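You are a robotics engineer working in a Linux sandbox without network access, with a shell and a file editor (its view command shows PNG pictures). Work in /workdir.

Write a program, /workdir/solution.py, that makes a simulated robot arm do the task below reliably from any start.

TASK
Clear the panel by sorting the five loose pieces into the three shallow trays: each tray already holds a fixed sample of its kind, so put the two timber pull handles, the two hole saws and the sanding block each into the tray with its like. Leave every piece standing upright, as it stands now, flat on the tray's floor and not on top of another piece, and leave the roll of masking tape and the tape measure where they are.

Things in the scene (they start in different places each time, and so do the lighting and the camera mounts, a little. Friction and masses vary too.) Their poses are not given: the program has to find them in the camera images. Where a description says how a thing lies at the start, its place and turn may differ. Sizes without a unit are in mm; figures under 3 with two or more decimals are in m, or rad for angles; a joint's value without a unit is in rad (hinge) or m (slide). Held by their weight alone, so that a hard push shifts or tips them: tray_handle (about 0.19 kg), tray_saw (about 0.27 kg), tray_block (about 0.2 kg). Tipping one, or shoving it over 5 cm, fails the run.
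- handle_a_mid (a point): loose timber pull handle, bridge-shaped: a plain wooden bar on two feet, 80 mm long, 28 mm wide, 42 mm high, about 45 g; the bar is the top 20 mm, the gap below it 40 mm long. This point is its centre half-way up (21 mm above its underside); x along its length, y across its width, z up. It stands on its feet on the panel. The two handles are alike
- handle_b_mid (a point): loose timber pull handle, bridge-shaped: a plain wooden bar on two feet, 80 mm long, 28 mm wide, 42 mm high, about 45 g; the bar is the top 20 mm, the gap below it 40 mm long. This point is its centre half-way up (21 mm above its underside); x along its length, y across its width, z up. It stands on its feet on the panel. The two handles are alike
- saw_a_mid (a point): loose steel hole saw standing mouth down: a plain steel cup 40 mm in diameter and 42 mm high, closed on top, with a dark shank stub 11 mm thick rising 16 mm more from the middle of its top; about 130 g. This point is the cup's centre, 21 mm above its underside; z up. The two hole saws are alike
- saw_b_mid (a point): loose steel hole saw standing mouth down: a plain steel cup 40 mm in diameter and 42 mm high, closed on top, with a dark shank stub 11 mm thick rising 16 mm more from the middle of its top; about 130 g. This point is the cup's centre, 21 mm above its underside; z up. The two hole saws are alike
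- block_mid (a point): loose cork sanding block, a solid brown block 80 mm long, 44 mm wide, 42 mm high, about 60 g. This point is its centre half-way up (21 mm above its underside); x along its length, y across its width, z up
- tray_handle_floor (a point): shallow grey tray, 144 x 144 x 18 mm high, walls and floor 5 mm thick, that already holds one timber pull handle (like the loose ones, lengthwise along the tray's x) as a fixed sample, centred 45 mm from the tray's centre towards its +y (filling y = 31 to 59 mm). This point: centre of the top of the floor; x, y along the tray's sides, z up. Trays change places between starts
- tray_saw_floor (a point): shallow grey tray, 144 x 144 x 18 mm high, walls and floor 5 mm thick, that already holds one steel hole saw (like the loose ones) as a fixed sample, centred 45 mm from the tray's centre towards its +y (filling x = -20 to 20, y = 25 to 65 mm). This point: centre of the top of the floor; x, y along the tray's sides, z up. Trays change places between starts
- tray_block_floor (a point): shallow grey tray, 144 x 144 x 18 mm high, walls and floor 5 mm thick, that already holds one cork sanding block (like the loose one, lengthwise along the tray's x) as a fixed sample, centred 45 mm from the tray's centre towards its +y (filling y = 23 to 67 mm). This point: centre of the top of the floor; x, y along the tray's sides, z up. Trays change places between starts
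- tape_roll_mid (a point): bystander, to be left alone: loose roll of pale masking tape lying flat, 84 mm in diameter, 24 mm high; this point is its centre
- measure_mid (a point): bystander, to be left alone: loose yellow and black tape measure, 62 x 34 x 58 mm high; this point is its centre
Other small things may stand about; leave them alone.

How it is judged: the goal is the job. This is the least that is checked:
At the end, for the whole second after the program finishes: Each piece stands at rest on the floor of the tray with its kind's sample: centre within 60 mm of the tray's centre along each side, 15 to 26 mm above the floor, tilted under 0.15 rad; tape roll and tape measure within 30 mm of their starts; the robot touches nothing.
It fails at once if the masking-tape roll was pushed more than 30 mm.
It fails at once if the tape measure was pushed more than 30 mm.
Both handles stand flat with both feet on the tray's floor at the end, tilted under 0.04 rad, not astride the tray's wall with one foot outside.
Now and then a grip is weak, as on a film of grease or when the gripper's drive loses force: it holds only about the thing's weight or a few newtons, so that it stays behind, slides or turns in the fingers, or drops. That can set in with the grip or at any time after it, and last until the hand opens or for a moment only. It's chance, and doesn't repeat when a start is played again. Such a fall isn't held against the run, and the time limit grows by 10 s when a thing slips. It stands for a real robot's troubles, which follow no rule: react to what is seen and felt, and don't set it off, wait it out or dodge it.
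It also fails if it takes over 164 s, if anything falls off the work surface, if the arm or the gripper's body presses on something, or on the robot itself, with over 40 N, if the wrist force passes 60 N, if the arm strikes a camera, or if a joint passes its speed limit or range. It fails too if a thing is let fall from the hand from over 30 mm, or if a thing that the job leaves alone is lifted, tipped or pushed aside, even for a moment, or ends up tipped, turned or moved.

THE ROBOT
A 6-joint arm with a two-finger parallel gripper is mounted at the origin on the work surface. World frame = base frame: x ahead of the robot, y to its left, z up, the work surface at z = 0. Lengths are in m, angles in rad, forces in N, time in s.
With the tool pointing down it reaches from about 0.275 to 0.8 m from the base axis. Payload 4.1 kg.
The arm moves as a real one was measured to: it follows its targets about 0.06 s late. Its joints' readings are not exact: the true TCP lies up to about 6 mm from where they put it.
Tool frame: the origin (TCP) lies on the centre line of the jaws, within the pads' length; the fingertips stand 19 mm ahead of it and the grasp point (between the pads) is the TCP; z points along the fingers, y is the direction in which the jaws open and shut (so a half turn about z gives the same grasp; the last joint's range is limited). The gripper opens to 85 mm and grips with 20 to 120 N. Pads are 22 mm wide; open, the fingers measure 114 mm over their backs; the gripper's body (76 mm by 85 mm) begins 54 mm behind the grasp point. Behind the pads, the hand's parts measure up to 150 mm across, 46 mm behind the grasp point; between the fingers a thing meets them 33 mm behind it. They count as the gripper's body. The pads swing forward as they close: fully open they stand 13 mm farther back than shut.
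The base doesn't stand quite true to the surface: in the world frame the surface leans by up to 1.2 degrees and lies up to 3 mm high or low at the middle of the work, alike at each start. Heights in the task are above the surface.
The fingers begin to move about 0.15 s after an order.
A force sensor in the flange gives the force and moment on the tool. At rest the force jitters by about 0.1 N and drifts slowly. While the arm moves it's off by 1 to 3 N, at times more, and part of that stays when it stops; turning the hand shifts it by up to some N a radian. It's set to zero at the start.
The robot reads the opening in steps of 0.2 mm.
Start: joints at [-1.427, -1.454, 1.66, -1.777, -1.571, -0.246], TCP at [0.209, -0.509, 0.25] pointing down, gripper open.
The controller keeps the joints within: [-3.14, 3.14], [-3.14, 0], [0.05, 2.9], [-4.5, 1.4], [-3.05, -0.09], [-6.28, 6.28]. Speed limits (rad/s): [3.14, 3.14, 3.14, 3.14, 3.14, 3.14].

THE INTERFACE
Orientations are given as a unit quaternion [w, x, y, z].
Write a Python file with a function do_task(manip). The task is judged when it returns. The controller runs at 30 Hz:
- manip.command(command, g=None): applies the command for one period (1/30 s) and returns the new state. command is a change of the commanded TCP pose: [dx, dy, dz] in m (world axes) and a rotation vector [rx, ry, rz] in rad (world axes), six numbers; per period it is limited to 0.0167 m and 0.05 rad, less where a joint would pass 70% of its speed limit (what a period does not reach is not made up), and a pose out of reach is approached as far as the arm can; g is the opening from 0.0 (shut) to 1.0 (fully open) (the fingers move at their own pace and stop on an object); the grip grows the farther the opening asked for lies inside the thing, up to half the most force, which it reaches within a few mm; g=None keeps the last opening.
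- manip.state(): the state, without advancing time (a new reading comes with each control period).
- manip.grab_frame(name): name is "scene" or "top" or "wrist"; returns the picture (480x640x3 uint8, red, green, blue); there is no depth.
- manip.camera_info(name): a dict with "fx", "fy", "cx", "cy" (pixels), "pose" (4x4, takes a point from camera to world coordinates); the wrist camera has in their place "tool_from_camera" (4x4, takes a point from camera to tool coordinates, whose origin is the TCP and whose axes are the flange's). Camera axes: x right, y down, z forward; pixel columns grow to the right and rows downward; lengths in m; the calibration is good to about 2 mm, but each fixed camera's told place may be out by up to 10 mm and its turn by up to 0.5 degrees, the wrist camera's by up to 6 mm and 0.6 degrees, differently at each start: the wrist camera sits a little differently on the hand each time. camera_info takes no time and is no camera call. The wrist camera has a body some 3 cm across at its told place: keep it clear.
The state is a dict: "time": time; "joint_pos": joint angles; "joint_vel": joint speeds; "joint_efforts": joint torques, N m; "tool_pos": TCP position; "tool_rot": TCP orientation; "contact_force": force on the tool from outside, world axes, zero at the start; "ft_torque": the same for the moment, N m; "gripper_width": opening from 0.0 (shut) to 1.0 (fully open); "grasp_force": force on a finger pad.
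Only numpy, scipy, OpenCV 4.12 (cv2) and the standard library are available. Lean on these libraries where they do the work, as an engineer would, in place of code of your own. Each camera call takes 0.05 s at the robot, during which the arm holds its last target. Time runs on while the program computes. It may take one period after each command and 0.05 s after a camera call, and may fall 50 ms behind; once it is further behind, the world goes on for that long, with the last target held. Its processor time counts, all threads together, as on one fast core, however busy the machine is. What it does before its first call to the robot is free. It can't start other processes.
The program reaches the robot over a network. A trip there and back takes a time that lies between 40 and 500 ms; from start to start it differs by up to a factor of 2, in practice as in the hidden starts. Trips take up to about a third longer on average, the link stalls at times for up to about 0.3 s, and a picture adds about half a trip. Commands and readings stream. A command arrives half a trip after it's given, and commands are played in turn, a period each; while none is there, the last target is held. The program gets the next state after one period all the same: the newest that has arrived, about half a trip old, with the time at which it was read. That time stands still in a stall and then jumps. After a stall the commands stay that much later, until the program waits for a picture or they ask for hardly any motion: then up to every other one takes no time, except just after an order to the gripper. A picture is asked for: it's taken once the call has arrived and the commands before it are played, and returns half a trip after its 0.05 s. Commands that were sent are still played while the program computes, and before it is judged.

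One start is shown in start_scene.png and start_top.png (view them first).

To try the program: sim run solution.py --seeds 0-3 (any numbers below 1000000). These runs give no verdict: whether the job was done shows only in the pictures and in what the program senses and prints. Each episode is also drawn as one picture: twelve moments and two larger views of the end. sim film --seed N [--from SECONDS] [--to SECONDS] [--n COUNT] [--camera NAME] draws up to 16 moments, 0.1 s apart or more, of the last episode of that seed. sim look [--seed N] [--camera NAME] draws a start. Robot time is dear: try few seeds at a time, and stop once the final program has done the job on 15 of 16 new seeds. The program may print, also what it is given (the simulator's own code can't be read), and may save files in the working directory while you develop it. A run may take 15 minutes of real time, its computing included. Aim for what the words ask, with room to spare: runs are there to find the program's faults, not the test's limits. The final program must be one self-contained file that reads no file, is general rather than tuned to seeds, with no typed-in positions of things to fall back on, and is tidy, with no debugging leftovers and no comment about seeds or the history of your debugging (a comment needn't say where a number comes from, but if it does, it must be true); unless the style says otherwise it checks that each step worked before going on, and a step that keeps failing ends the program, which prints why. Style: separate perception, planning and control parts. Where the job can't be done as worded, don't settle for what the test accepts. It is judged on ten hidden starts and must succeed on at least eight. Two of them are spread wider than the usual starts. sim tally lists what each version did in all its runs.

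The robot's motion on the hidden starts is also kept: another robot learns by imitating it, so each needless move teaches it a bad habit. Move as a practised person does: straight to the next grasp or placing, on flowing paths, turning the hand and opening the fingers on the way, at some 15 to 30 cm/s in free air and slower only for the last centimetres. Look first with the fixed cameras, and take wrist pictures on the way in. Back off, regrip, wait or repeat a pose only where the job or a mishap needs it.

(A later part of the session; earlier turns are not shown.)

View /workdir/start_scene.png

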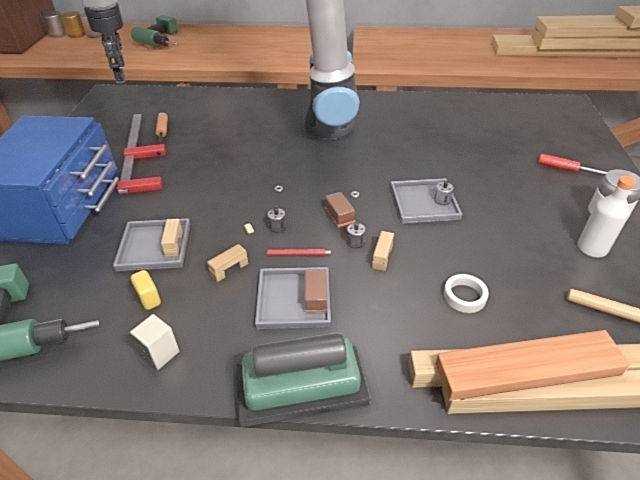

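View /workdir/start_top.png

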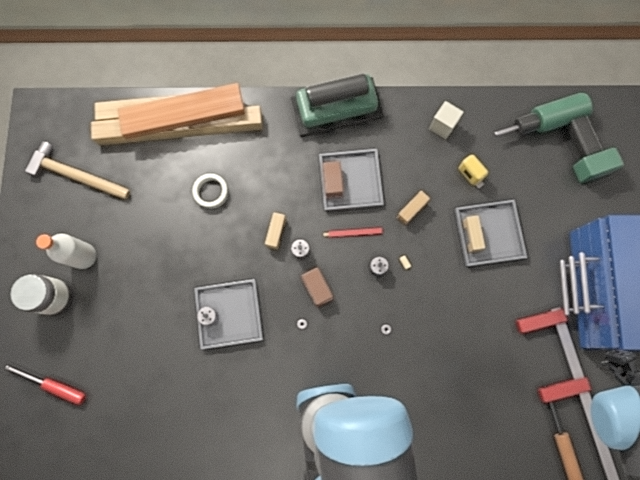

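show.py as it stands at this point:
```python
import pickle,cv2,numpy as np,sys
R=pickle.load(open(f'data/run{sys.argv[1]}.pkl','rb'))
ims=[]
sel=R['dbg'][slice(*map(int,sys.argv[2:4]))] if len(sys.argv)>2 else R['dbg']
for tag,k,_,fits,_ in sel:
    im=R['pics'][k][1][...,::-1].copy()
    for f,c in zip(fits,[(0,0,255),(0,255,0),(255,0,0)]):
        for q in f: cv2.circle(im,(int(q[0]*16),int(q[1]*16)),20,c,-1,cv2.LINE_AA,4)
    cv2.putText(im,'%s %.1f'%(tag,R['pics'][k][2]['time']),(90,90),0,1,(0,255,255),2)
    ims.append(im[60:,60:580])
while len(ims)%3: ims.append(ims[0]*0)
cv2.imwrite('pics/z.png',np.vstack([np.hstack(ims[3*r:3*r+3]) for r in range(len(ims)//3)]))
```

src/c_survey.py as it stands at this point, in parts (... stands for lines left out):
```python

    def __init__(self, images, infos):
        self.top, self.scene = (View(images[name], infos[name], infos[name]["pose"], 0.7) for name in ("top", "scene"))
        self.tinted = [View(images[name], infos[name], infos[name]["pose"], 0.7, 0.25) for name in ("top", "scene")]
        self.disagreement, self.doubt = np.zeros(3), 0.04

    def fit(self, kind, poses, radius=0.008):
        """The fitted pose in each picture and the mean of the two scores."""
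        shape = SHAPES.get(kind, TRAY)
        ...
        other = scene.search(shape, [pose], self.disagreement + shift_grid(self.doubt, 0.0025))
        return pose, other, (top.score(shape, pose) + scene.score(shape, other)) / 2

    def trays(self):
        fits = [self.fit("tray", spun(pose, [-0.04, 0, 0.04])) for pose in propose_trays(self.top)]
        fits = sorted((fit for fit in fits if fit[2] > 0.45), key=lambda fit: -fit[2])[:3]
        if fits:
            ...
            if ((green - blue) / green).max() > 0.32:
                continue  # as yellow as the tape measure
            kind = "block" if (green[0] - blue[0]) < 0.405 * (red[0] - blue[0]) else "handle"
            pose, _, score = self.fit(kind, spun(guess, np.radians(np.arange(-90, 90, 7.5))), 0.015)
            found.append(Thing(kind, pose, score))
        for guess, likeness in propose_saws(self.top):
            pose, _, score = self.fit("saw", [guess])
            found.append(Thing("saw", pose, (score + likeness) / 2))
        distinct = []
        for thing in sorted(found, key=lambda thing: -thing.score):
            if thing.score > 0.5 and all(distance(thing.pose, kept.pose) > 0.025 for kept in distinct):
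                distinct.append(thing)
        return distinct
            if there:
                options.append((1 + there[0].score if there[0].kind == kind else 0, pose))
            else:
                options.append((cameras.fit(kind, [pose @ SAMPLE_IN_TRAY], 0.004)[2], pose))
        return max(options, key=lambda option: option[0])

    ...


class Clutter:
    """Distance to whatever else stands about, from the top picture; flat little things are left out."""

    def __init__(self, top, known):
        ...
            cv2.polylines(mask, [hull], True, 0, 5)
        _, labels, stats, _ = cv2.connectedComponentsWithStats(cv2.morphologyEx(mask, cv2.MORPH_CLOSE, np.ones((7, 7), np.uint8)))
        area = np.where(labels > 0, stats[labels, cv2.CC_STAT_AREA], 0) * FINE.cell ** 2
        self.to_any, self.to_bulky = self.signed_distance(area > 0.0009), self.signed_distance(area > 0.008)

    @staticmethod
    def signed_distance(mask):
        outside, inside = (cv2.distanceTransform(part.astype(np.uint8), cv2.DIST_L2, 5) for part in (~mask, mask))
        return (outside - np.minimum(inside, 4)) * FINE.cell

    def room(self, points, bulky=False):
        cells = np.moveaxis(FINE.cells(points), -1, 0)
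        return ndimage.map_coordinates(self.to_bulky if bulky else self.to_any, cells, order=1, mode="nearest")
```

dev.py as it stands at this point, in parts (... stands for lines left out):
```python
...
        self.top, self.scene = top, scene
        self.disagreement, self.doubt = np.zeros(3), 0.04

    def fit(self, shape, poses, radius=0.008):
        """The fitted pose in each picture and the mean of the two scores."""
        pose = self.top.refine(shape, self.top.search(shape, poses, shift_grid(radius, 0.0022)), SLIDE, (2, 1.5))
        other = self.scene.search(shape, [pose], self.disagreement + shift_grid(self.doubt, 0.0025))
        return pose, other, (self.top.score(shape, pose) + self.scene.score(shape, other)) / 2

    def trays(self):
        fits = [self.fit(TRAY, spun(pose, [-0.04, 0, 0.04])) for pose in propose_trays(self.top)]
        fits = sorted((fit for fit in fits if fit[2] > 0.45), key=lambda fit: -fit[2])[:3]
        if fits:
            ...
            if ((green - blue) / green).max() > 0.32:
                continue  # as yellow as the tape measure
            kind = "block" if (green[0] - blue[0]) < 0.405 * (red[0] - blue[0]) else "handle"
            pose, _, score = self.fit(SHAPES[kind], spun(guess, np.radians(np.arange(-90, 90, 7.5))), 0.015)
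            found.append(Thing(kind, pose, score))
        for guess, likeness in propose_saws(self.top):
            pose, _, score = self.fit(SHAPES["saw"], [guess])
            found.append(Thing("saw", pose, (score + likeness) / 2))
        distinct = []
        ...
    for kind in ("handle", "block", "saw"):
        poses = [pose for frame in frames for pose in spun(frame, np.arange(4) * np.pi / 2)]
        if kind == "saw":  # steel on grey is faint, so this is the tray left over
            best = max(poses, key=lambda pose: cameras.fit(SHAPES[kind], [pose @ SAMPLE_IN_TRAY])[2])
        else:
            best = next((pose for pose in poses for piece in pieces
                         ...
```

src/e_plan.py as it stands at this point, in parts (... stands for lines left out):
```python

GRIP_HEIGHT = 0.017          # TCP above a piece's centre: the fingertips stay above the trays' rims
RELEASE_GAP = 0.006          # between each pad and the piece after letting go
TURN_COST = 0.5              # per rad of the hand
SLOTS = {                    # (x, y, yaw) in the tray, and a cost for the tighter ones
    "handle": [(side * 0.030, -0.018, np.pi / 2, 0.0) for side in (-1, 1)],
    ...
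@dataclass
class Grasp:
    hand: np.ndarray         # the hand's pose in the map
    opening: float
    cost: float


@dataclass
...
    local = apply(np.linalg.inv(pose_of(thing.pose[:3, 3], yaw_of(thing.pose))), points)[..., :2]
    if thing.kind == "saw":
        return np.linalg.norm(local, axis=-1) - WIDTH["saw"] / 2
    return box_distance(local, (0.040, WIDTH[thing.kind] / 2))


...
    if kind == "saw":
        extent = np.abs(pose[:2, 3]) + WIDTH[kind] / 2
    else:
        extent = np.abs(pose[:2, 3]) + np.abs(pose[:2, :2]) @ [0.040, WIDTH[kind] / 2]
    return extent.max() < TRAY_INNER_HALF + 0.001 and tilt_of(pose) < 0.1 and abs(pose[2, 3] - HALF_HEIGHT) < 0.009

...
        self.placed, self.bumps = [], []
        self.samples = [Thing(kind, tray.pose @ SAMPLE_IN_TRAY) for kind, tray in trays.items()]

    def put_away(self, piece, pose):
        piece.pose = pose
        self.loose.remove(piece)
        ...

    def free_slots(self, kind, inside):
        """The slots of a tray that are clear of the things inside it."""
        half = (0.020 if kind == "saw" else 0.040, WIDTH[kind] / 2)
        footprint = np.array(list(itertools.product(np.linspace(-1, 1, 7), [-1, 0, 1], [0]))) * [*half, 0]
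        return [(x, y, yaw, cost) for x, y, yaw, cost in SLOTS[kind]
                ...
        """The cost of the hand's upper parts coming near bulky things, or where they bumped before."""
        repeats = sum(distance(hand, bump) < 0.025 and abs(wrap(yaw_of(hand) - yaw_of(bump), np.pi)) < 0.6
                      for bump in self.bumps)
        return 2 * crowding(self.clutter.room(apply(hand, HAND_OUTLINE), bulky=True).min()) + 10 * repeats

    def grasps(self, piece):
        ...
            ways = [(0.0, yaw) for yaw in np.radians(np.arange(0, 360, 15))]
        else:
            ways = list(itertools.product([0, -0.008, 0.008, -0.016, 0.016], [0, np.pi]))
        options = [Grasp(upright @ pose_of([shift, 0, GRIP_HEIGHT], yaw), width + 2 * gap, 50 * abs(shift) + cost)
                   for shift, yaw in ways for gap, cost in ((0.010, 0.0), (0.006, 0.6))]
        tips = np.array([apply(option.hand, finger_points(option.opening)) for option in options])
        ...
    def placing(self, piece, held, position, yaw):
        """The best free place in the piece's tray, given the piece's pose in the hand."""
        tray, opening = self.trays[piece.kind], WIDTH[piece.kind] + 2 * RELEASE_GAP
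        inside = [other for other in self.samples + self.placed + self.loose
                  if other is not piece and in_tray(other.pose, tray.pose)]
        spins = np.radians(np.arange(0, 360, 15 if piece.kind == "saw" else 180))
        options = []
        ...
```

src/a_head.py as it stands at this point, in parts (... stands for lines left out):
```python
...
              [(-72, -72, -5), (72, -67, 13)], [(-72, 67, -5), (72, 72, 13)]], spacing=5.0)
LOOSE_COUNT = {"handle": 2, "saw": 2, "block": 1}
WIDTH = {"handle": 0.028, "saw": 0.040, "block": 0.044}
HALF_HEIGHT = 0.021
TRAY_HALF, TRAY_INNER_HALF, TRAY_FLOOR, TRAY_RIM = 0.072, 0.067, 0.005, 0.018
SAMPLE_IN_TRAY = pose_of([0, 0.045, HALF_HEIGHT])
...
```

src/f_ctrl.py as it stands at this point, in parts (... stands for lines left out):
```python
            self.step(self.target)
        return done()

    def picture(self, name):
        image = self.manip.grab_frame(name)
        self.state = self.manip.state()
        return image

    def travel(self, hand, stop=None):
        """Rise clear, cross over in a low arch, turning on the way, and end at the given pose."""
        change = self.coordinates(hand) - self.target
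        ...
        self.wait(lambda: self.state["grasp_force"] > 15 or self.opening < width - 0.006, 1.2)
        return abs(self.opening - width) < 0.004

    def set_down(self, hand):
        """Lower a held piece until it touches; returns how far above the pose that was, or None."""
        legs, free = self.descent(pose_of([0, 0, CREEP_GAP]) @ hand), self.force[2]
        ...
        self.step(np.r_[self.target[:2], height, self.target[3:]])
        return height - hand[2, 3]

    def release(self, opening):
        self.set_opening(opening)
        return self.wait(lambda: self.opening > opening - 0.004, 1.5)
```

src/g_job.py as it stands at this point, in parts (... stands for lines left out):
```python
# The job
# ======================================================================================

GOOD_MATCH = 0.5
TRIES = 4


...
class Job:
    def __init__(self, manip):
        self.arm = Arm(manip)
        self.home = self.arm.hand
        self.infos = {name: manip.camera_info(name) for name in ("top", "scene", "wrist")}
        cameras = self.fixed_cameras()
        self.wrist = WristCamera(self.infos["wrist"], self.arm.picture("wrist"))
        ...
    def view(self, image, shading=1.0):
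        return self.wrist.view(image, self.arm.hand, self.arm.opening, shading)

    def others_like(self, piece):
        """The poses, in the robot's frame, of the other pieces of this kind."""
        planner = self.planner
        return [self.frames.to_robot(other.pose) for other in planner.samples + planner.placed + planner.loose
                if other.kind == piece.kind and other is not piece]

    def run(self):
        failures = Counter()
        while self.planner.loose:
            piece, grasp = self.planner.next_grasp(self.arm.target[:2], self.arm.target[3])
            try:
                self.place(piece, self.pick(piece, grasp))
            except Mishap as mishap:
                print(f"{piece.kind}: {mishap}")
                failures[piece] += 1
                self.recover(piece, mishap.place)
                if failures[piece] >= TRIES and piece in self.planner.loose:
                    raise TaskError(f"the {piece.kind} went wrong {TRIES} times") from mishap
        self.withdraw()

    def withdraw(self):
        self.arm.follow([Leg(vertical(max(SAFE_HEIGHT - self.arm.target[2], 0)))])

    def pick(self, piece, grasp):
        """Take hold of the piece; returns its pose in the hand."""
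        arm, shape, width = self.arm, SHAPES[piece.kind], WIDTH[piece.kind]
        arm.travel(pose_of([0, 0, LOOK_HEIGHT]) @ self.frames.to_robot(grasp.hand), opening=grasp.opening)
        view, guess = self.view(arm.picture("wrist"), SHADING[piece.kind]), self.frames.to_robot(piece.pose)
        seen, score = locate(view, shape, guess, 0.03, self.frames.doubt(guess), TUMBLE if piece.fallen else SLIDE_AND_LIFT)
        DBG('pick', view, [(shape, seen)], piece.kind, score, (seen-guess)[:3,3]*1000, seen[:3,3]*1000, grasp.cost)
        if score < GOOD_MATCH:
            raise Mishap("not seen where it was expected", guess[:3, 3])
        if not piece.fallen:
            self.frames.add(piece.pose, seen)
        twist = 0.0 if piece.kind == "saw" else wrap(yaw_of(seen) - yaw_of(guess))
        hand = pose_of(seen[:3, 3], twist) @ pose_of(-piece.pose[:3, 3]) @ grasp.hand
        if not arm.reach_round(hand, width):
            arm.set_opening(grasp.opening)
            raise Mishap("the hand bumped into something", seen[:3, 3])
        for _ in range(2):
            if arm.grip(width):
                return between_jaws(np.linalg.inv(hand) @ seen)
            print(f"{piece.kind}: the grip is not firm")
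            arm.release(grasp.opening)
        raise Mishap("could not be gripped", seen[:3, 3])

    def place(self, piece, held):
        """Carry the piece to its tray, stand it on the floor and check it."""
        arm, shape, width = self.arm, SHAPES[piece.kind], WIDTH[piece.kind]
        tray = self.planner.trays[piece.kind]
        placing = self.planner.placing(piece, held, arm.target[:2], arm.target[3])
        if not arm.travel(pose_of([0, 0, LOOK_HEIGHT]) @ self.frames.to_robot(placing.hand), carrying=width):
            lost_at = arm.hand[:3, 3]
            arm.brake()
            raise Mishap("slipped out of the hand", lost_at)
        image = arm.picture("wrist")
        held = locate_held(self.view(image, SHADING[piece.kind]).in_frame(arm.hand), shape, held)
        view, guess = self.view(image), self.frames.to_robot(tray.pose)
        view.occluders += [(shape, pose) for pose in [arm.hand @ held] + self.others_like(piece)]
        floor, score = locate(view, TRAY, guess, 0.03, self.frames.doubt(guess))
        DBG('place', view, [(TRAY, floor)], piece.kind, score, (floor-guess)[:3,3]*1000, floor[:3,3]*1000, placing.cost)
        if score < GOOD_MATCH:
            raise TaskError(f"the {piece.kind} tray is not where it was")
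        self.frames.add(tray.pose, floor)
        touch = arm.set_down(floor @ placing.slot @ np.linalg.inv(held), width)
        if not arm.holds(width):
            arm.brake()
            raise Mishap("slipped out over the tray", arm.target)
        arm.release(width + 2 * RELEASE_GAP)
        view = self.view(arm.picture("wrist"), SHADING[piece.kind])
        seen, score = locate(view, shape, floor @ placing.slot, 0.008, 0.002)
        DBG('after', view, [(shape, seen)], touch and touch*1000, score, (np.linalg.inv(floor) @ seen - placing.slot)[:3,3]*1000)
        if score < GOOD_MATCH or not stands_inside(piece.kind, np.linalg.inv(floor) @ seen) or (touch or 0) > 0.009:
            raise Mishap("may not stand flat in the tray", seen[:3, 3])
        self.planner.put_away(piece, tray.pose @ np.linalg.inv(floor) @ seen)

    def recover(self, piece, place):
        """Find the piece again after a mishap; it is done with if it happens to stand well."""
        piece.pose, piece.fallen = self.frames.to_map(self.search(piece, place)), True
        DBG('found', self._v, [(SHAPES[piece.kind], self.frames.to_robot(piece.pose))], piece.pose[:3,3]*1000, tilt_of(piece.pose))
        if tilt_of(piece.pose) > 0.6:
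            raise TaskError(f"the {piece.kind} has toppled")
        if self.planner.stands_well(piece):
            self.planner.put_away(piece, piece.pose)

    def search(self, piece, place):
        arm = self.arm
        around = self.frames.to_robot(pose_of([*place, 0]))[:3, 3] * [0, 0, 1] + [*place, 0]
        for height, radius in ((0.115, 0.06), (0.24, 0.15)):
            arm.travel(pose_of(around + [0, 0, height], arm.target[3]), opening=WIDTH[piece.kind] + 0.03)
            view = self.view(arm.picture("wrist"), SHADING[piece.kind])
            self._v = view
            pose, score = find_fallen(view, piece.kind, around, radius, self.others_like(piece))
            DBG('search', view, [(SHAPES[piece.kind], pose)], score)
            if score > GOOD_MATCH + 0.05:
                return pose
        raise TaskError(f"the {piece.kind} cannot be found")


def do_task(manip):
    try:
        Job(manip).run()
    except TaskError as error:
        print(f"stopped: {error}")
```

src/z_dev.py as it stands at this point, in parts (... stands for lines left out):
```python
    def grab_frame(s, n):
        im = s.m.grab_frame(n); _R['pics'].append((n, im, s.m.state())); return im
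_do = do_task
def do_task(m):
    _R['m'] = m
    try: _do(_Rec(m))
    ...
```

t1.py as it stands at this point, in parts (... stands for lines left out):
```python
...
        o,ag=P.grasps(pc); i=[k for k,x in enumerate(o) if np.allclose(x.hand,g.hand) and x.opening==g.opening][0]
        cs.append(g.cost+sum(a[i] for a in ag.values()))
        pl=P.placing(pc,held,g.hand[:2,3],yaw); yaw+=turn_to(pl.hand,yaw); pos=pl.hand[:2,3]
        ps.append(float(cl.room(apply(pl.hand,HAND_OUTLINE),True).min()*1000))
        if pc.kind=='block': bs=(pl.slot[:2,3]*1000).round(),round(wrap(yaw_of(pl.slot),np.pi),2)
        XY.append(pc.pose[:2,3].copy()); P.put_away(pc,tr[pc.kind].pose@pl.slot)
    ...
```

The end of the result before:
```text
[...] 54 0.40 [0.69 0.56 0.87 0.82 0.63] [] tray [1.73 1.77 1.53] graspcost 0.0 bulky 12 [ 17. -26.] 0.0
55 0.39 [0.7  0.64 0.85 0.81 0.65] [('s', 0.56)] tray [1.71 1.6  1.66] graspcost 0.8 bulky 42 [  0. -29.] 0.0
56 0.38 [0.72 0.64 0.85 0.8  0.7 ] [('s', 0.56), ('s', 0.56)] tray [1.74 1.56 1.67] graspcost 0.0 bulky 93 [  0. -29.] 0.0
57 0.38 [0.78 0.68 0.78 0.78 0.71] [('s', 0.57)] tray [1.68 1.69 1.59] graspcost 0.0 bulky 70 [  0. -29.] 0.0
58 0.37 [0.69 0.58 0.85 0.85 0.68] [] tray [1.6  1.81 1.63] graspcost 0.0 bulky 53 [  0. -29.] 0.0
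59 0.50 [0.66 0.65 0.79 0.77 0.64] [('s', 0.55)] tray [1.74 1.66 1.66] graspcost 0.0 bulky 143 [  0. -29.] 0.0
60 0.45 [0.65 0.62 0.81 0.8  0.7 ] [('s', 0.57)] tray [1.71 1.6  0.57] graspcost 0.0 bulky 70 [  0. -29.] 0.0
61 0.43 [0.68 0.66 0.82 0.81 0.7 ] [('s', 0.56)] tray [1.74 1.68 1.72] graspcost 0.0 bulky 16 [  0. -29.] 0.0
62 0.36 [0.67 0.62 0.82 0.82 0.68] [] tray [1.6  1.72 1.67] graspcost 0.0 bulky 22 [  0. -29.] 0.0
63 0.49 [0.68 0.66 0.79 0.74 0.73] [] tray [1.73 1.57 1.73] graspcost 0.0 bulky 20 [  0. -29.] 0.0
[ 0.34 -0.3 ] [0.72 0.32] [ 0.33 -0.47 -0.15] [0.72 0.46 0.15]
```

```bash
cd /workdir; python3 - <<'E'
p='/workdir/src/c_survey.py';s=open(p).read()
a=s.index("        self.tinted =");b=s.index("        self.disagreement, self.doubt")
s=s[:a]+s[b:]
a=s.index("    def fit(self, kind");b=s.index("    def trays(self)")
s=s[:a]+'''    def fit(self, shape, poses, radius=0.008):
        """The fitted pose in each picture and the mean of the two scores."""
        pose = self.top.refine(shape, self.top.search(shape, poses, shift_grid(radius, 0.0022)), SLIDE, (2, 1.5))
        other = self.scene.search(shape, [pose], self.disagreement + shift_grid(self.doubt, 0.0025))
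        return pose, other, (self.top.score(shape, pose) + self.scene.score(shape, other)) / 2

'''+s[b:]
s=s.replace('self.fit("tray",',"self.fit(TRAY,").replace("self.fit(kind,","self.fit(SHAPES[kind],").replace('self.fit("saw",','self.fit(SHAPES["saw"],').replace("cameras.fit(kind,","cameras.fit(SHAPES[kind],")
s=s.replace("if thing.score > 0.5 and all(distance(thing.pose, kept.pose) > 0.025 for kept in distinct):","likely = thing.score > (0.55 if thing.kind == \"saw\" else 0.4)\n            if likely and all(distance(thing.pose, kept.pose) > 0.025 for kept in distinct):")
s=s.replace('''self.signed_distance(area > 0.008)
''','''self.signed_distance(area > 0.008)
        self.to_marks = self.signed_distance(cv2.Canny(brightest.astype(np.uint8), 60, 110) > 0)
''')
s=s.replace("self.to_any, self.to_bulky = self.signed_distance(area > 0.0009), self.signed_distance(area > 0.008)\n        self.to_marks = self.signed_distance(cv2.Canny(brightest.astype(np.uint8), 60, 110) > 0)",'''marks = cv2.Canny(brightest.astype(np.uint8), 60, 110) > 0
        self.distances = {name: self.signed_distance(part)
                          for name, part in (("bulky", area > 0.008), ("standing", area > 0.0009), ("any", marks))}''')
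s=s.replace('''    def room(self, points, bulky=False):
        cells = np.moveaxis(FINE.cells(points), -1, 0)
        return ndimage.map_coordinates(self.to_bulky if bulky else self.to_any, cells, order=1, mode="nearest")''','''    def room(self, points, sort="standing"):
        cells = np.moveaxis(FINE.cells(points), -1, 0)
        return ndimage.map_coordinates(self.distances[sort], cells, order=1, mode="nearest")''')
s=s.replace("from the top picture; flat little things are left out.\"\"\"","from the top picture.\n\n    Sorts: \"bulky\" things, things \"standing\" high enough to meet a finger, and \"any\" visible edge.\n    \"\"\"")
open(p,'w').write(s)

p='/workdir/src/e_plan.py';s=open(p).read()
s=s.replace("bulky=True",'"bulky"')
s=s.replace("    opening: float\n    cost: float\n","    width: float             # of the piece between the pads\n    opening: float\n    cost: float = 0.0\n")
s=s.replace("yaw), width + 2 * gap, 50","yaw), width, width + 2 * gap, 50")
s=s.replace("TURN_COST = 0.5 ","TOPPLED = 0.5                # a piece tilted more than this has to be stood up first\nGREATEST_LEAN = 1.15         # of the hand when it stands a piece up\nTURN_COST = 0.5 ")
s+='''    def leaning_grasp(self, piece):
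        """A grasp on a toppled piece from which leaning the hand the other way stands it up."""
        tilt, up = tilt_of(piece.pose), piece.pose[:3, 2]
        if tilt > GREATEST_LEAN + 0.75:
            raise TaskError(f"the {piece.kind} lies upside down")
        yaw, width = np.arctan2(up[1], up[0]), WIDTH[piece.kind]
        if piece.kind != "saw":
            axis = np.abs(piece.pose[2, :2]).argmin()
            yaw += wrap(np.arctan2(piece.pose[1, axis], piece.pose[0, axis]) + np.pi / 2 - yaw, np.pi)
            width = (LENGTH, width)[axis]
        pitch = max(0.27 * tilt, tilt - GREATEST_LEAN)
        hand = pose_of(piece.pose[:3, 3] + 0.010 * up + [0, 0, 0.007], yaw) @ turned([0, pitch, 0])
        grasp = Grasp(hand, width, min(width + 0.016, FULL_OPENING))
        tips = apply(hand, finger_points(grasp.opening))
        if min(self.clutter.room(tips).min(), *(room_from(other, tips).min() for other in self.others(piece))) < -0.002:
            raise TaskError(f"there is no room to take hold of the toppled {piece.kind}")
        return grasp

    def bare_spot(self, piece, held):
        """Where to stand a toppled piece up: the leaning hand's pose there, and the piece's."""
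        lean = turned([0, -np.arctan2(held[0, 2], held[2, 2]), 0])
        stood = lean @ held
        under_piece = np.array(list(itertools.product(np.arange(-0.08, 0.041, 0.02), np.arange(-0.06, 0.061, 0.02), [0])))
        under_hand = np.array(list(itertools.product(np.arange(-0.18, -0.05, 0.03), np.arange(-0.08, 0.081, 0.04), [0])))
        spots = [pose_of([reach * np.cos(bearing), reach * np.sin(bearing), HALF_HEIGHT - stood[2, 3]], bearing + turn)
                 for reach in np.arange(0.36, 0.73, 0.03) for bearing in np.arange(-0.9, 0.91, 0.075)
                 for turn in np.linspace(-1.5, 1.5, 7) if reach - 0.24 * np.cos(turn) > REACH[0]]
        low, high = (np.array([apply(spot, points) for spot in spots]) for points in (under_piece, under_hand))
        room = np.minimum(self.clutter.room(low, "any").min(1), self.clutter.room(high).min(1))
        for other in self.others(piece):
            room = np.minimum(room, room_from(other, np.hstack([low, high])).min(1))
        costs = 3 * crowding(room - 0.005) + [distance(spot, piece.pose) / TRAVEL_SPEED for spot in spots]
        if room[costs.argmin()] < 0.005:
            raise TaskError(f"there is no bare spot on which to stand the {piece.kind} up")
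        hand = spots[costs.argmin()] @ lean
        return hand, pose_of((hand @ held)[:3, 3], yaw_of(hand @ held))

'''
s=s.replace("\n\n\n    def leaning_grasp","\n\n    def leaning_grasp")
s=s.replace('''    def put_away(''','''    def others(self, piece):
        return [other for other in self.samples + self.placed + self.loose if other is not piece]

    def put_away(''')
s=s.replace("self.samples + self.placed + self.loose\n                  if other is not piece and in_tray(","self.others(piece) if in_tray(")
s=s.replace("(0.040, WIDTH","(LENGTH / 2, WIDTH").replace("[0.040, WIDTH","[LENGTH / 2, WIDTH").replace('(0.020 if kind == "saw" else 0.040,','((WIDTH[kind] if kind == "saw" else LENGTH) / 2,')
open(p,'w').write(s)
p='/workdir/src/a_head.py';s=open(p).read()
s=s.replace("HALF_HEIGHT = 0.021","LENGTH, HALF_HEIGHT = 0.080, 0.021")
open(p,'w').write(s)

p='/workdir/src/f_ctrl.py';s=open(p).read()
a=s.index("    def picture(");b=s.index("    def travel(")
s=s[:a]+'''    def back_off(self):
        """Draw the target back up to where the hand is, easing the force on what it met."""
        height = self.hand[2, 3]
        while self.target[2] < height - 1e-6:
            self.step(self.target + vertical(min(height - self.target[2], 0.015)))

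    def at_rest(self):
        """Has the arm stopped?  If so, allow for any motion that the controller cut short."""
        if np.abs(self.state["joint_vel"]).max() > 0.03:
            return False
        reached = self.coordinates(self.hand)
        if (np.abs(reached - self.target) > [0.002, 0.002, 0.002, 0.01, 0.01]).any():
            self.target = reached
        return True

    def picture(self, name):
        """A picture with the arm at rest."""
        for _ in range(3):
            image, self.state = self.manip.grab_frame(name), self.manip.state()
            if self.at_rest():
                break
        return image

'''+s[b:]
s=s.replace('''        return self.follow(legs, watch)

    def grip''','''        if self.follow(legs, watch):
            return True
        self.back_off()
        return False

    def grip''')
a=s.index("    def set_down(");b=s.index("    def release(")
s=s[:a]+'''    def set_down(self, hand, width):
        """Lower a held piece until it touches; returns False if something stopped it well above the pose."""
        floor, free = hand[2, 3], self.force
        legs, origin = self.descent(pose_of([0, 0, CREEP_GAP]) @ hand), self.target.copy()
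        for tick in range(1, round((legs[-1].end + 3.0) / PERIOD)):
            target = origin + sum(leg.at(tick * PERIOD) for leg in legs)
            if tick * PERIOD > legs[-1].end - 0.2:
                creep = max(self.target[2] - CREEP_SPEED * PERIOD, self.hand[2, 3] - CREEP_LEAD)
                target[2] = min(target[2], creep, self.target[2])
            self.step(target)
            gap, push = self.hand[2, 3] - floor, self.force - free
            # At speed the arm's own jolts pass for a light touch, so only a real bump counts there.
            if np.linalg.norm(push) > BUMP_FORCE or (gap < CREEP_GAP + 0.0015 and push[2] > TOUCH_FORCE):
                self.back_off()
                break
            # A weak grip lets the piece slide back before the touch can be felt.
            beyond = CREEP_BEYOND if self.state["grasp_force"] > 2 * FIRM_GRIP else CREEP_BEYOND / 3
            if gap < -beyond or not self.holds(width):
                break
        self.gap = gap
        return gap < 0.009

'''+s[b:]
open(p,'w').write(s)

p='/workdir/src/g_job.py';s=open(p).read()
a=s.index("    def others_like(");b=s.index("def do_task")
s=s[:a]+'''    def others_like(self, piece):
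        """The poses, in the robot's frame, of the other pieces of this kind."""
        return [self.frames.to_robot(other.pose) for other in self.planner.others(piece) if other.kind == piece.kind]

    def run(self):
        planner, failures = self.planner, Counter()
        while planner.loose:
            piece = max(planner.loose, key=lambda piece: tilt_of(piece.pose))
            try:
                if tilt_of(piece.pose) > TOPPLED:
                    self.stand_up(piece)
                else:
                    piece, grasp = planner.next_grasp(self.arm.target[:2], self.arm.target[3])
                    self.place(piece, between_jaws(self.pick(piece, grasp)))
            except Mishap as mishap:
                print(f"{piece.kind}: {mishap}")
                self.recover(piece, mishap.place)
                failures[piece] += 1
                if failures[piece] >= TRIES and piece in planner.loose:
                    raise TaskError(f"the {piece.kind} went wrong {TRIES} times") from mishap

    def withdraw(self):
        self.arm.follow([Leg(vertical(max(SAFE_HEIGHT - self.arm.target[2], 0)))])

    def pick(self, piece, grasp):
        """Take hold of the piece; returns its pose in the hand."""
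        arm, shape = self.arm, SHAPES[piece.kind]
        arm.travel(self.above(grasp.hand), opening=grasp.opening)
        view, guess = self.view(arm.picture("wrist"), SHADING[piece.kind]), self.frames.to_robot(piece.pose)
        freedom = TUMBLE if piece.fallen else SLIDE_AND_LIFT
        seen, score = locate(view, shape, guess, 0.03, self.frames.doubt(guess), freedom)
        DBG('pick', view, [(shape, seen)], piece.kind, score, (seen-guess)[:3,3]*1000, seen[:3,3]*1000, grasp.cost)
        if score < GOOD_MATCH:
            raise Mishap("not seen where it was expected", guess[:3, 3])
        if not piece.fallen:
            self.frames.add(piece.pose, seen)
        round_from_above = piece.kind == "saw" and tilt_of(guess) < TOPPLED
        twist = 0.0 if round_from_above else yaw_of(seen @ np.linalg.inv(guess))
        hand = pose_of(seen[:3, 3], twist) @ pose_of(-piece.pose[:3, 3]) @ grasp.hand
        if not arm.reach_round(hand, grasp.width):
            arm.release(grasp.opening)
            self.planner.bumps.append(grasp.hand)
            raise Mishap("the hand bumped into something", seen[:3, 3])
        for _ in range(2):
            if arm.grip(grasp.width):
                return np.linalg.inv(hand) @ seen
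            print(f"{piece.kind}: the grip is not firm")
            arm.release(grasp.opening)
        raise Mishap("could not be gripped", seen[:3, 3])

    def above(self, hand):
        return pose_of([0, 0, LOOK_HEIGHT]) @ self.frames.to_robot(hand)

    def carry(self, hand, width):
        if not self.arm.travel(self.above(hand), carrying=width):
            lost_at = self.arm.hand[:3, 3]
            self.arm.brake()
            raise Mishap("slipped out of the hand", lost_at)

    def lower(self, hand, width):
        """Set the held piece down; returns False if the way was blocked."""
        down = self.arm.set_down(hand, width)
        if not self.arm.holds(width):
            self.arm.brake()
            raise Mishap("slipped out on the way down", self.arm.target)
        return down

    def place(self, piece, held):
        """Carry the piece to its tray, stand it on the floor and check it."""
        arm, shape, width = self.arm, SHAPES[piece.kind], WIDTH[piece.kind]
        tray = self.planner.trays[piece.kind]
        for _ in range(TRIES):
            placing = self.planner.placing(piece, held, arm.target[:2], arm.target[3])
            self.carry(placing.hand, width)
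            image = arm.picture("wrist")
            if not arm.holds(width):
                raise Mishap("slipped out over the tray", arm.target)
            held = locate_held(self.view(image, SHADING[piece.kind]).in_frame(arm.hand), shape, held)
            view, guess = self.view(image), self.frames.to_robot(tray.pose)
            view.occluders += [(shape, pose) for pose in [arm.hand @ held] + self.others_like(piece)]
            floor, score = locate(view, TRAY, guess, 0.03, self.frames.doubt(guess))
            DBG('place', view, [(TRAY, floor)], piece.kind, score, (floor-guess)[:3,3]*1000, floor[:3,3]*1000, placing.cost)
            if score < GOOD_MATCH:
                raise TaskError(f"the {piece.kind} tray is not where it was")
            self.frames.add(tray.pose, floor)
            if self.lower(floor @ placing.slot @ np.linalg.inv(held), width):
                break
            print(f"{piece.kind}: bumped into something above the tray")
            self.planner.bumps.append(placing.hand)
        else:
            raise TaskError(f"the way down into the {piece.kind} tray is blocked")
        arm.release(width + 2 * RELEASE_GAP)
        view = self.view(arm.picture("wrist"), SHADING[piece.kind])
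        seen, score = locate(view, shape, floor @ placing.slot, 0.008, 0.002)
        DBG('after', view, [(shape, seen)], arm.gap*1000, score, (np.linalg.inv(floor) @ seen - placing.slot)[:3,3]*1000)
        if score < CLOSE_MATCH or not stands_inside(piece.kind, np.linalg.inv(floor) @ seen):
            raise Mishap("may not stand flat in the tray", seen[:3, 3])
        self.planner.put_away(piece, tray.pose @ np.linalg.inv(floor) @ seen)

    def stand_up(self, piece):
        """Put a toppled piece back on its feet on a bare part of the panel."""
        grasp = self.planner.leaning_grasp(piece)
        self.planner.bare_spot(piece, np.linalg.inv(grasp.hand) @ piece.pose)
        hand, stood = self.planner.bare_spot(piece, self.pick(piece, grasp))
        self.carry(hand, grasp.width)
        self.arm.wait(self.arm.at_rest, 1.0)
        if not self.lower(self.frames.to_robot(hand), grasp.width):
            raise TaskError(f"the {piece.kind} cannot be stood up: something is in the way")
        self.arm.release(grasp.opening)
        self.withdraw()
        piece.pose = stood

    def recover(self, piece, place):
        """Find the piece again after a mishap; it is done with if it happens to stand well."""
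        piece.pose, piece.fallen = self.frames.to_map(self.search(piece, place)), True
        if self.planner.stands_well(piece):
            self.planner.put_away(piece, piece.pose)

    def search(self, piece, place):
        """Look for the piece from close by, then from higher up; returns its pose in the robot's frame."""
        arm = self.arm
        around = np.r_[place, self.frames.offset(pose_of([*place, 0]))[2]]
        for height, radius in ((0.12, 0.06), (0.24, 0.16)):
            arm.travel(pose_of(around + [0, 0, height], arm.target[3]), opening=max(arm.opening, 0.065))
            view = self.view(arm.picture("wrist"), SHADING[piece.kind])
            pose, score = find_fallen(view, piece.kind, around, radius, self.others_like(piece))
            DBG('search', view, [(SHAPES[piece.kind], pose)], score, pose[:3,3]*1000, tilt_of(pose))
            if score > GOOD_MATCH + 0.05:
                return pose
        raise TaskError(f"the {piece.kind} cannot be found")


def do_task(manip):
    job = None
    try:
        job = Job(manip)
        job.run()
    except TaskError as error:
        print(f"stopped: {error}")
    if job:
        job.withdraw()
'''
s=s.replace("GOOD_MATCH = 0.5\n","GOOD_MATCH, CLOSE_MATCH = 0.5, 0.42\n").replace("        self.home = self.arm.hand\n","").replace("        self.planner.bare_spot(piece, np.linalg.inv(grasp.hand) @ piece.pose)\n","")
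open(p,'w').write(s)
p='/workdir/t1.py';s=open(p).read()
s=s.replace(",True).min()*1000))",",'bulky').min()*1000)); ps[-1]<8 and print('   tight',pc.kind,pl.hand[:2,3],ps[-1])")
open(p,'w').write(s)
E
OMP_NUM_THREADS=1 python3 t1.py | grep -E -A1 "tight|FAIL|^32 "
cat > topple.py <<'E'

_run=Job.run
def run(self):
    arm,P=self.arm,self.planner
    for kind in KINDS:
        piece=min([p for p in P.loose if p.kind==kind and not p.fallen],key=lambda p:-min(distance(p.pose,o.pose) for o in P.others(p)))
        yaw=yaw_of(piece.pose)+np.pi/2 if kind=='handle' else arm.target[3]
        yaw=arm.target[3]+wrap(yaw-arm.target[3],np.pi)
        w=LENGTH if kind=='handle' else WIDTH[kind]
        g=Grasp(pose_of(piece.pose[:3,3],yaw)@pose_of([.008,0,.006])@turned([0,.42,0]),w,min(w+.016,.085))
        held=self.pick(piece,g)
        fake=held@np.linalg.inv(pose_of([0,0,0],yaw_of(np.linalg.inv(pose_of([0,0,0],yaw))@g.hand@held)))@turned([0,np.pi/2,0])
        hand,st=P.bare_spot(piece,fake)
        if kind=='handle': hand[2,3]-=.007
        self.carry(hand,w); arm.wait(arm.at_rest,1); print('laid',self.lower(self.frames.to_robot(hand),w),arm.gap)
        arm.release(g.opening); self.withdraw()
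        self.recover(piece,self.frames.to_robot(st)[:2,3]+[.02,-.015])
        self.stand_up(piece); print('stood',arm.gap)
    P.loose[:]=[p for p in P.loose if p.fallen] if len(P.loose)<5 else P.loose
    keep=[p for p in P.loose if not p.fallen]; P.samples+=keep; P.loose[:]=[p for p in P.loose if p.fallen]
    _run(self)
Job.run=run
KINDS=('handle','saw')
E
cat > dev.sh <<'E'
cd /workdir; cat src/[a-y]_*.py $2 src/z_dev.py > dev.py; sim run dev.py --seeds $1 > last.txt; cat last.txt
awk '/^seed [0-9]+:/{s=$2; sub(":","",s)} /REC/{print "mv " $2 " data/run" s ".pkl"}' last.txt | sh
E
sh dev.sh 6 topple.py; python3 show.py 6 0 12
```

View /workdir/pics/z.png

```text
   tight handle [ 0.44 -0.4 ] -4.620997905731201
9 0.36 [0.84 0.8  0.82 0.81 0.85] [('s', 0.59), ('s', 0.55)] tray [1.61 1.69 1.74] graspcost 0.0 bulky -5 [  0. -29.] 0.0
--
   tight handle [0.58 0.34] -9.712883949279785
29 0.50 [0.9  0.89 0.82 0.8  0.83] [('s', 0.56)] tray [1.66 1.71 1.71] graspcost 0.0 bulky -10 [  0. -29.] 0.0
--
32 0.50 [0.86 0.85 0.81 0.78 0.83] [] tray [1.76 0.49 1.47] graspcost 0.0 bulky 15 [  0. -29.] 0.0
33 0.38 [0.87 0.8  0.86 0.85 0.79] [('s', 0.58), ('s', 0.57)] tray [1.76 1.69 1.81] graspcost 0.0 bulky 21 [  0. -29.] 0.0
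seed 6: stopped at 8.65 s: the arm or the gripper's body pressed on something with over 40 N (arm wrist1 on block_c0) (8.65 s, 0.64 s of it while the program computed)
  peaks (forces smoothed over 0.04 s; joint_speed as a share of its limit): {'wrist_N': 9.27, 'joint_speed': 0.59}
  printed:
      4.7 pick handle 0.85 [ 2.96  9.62 -5.19] [674.94 230.31  15.81] 0.0
seed 6 drawn, picture: /workdir/pics/film_106_6.png
1 run
```

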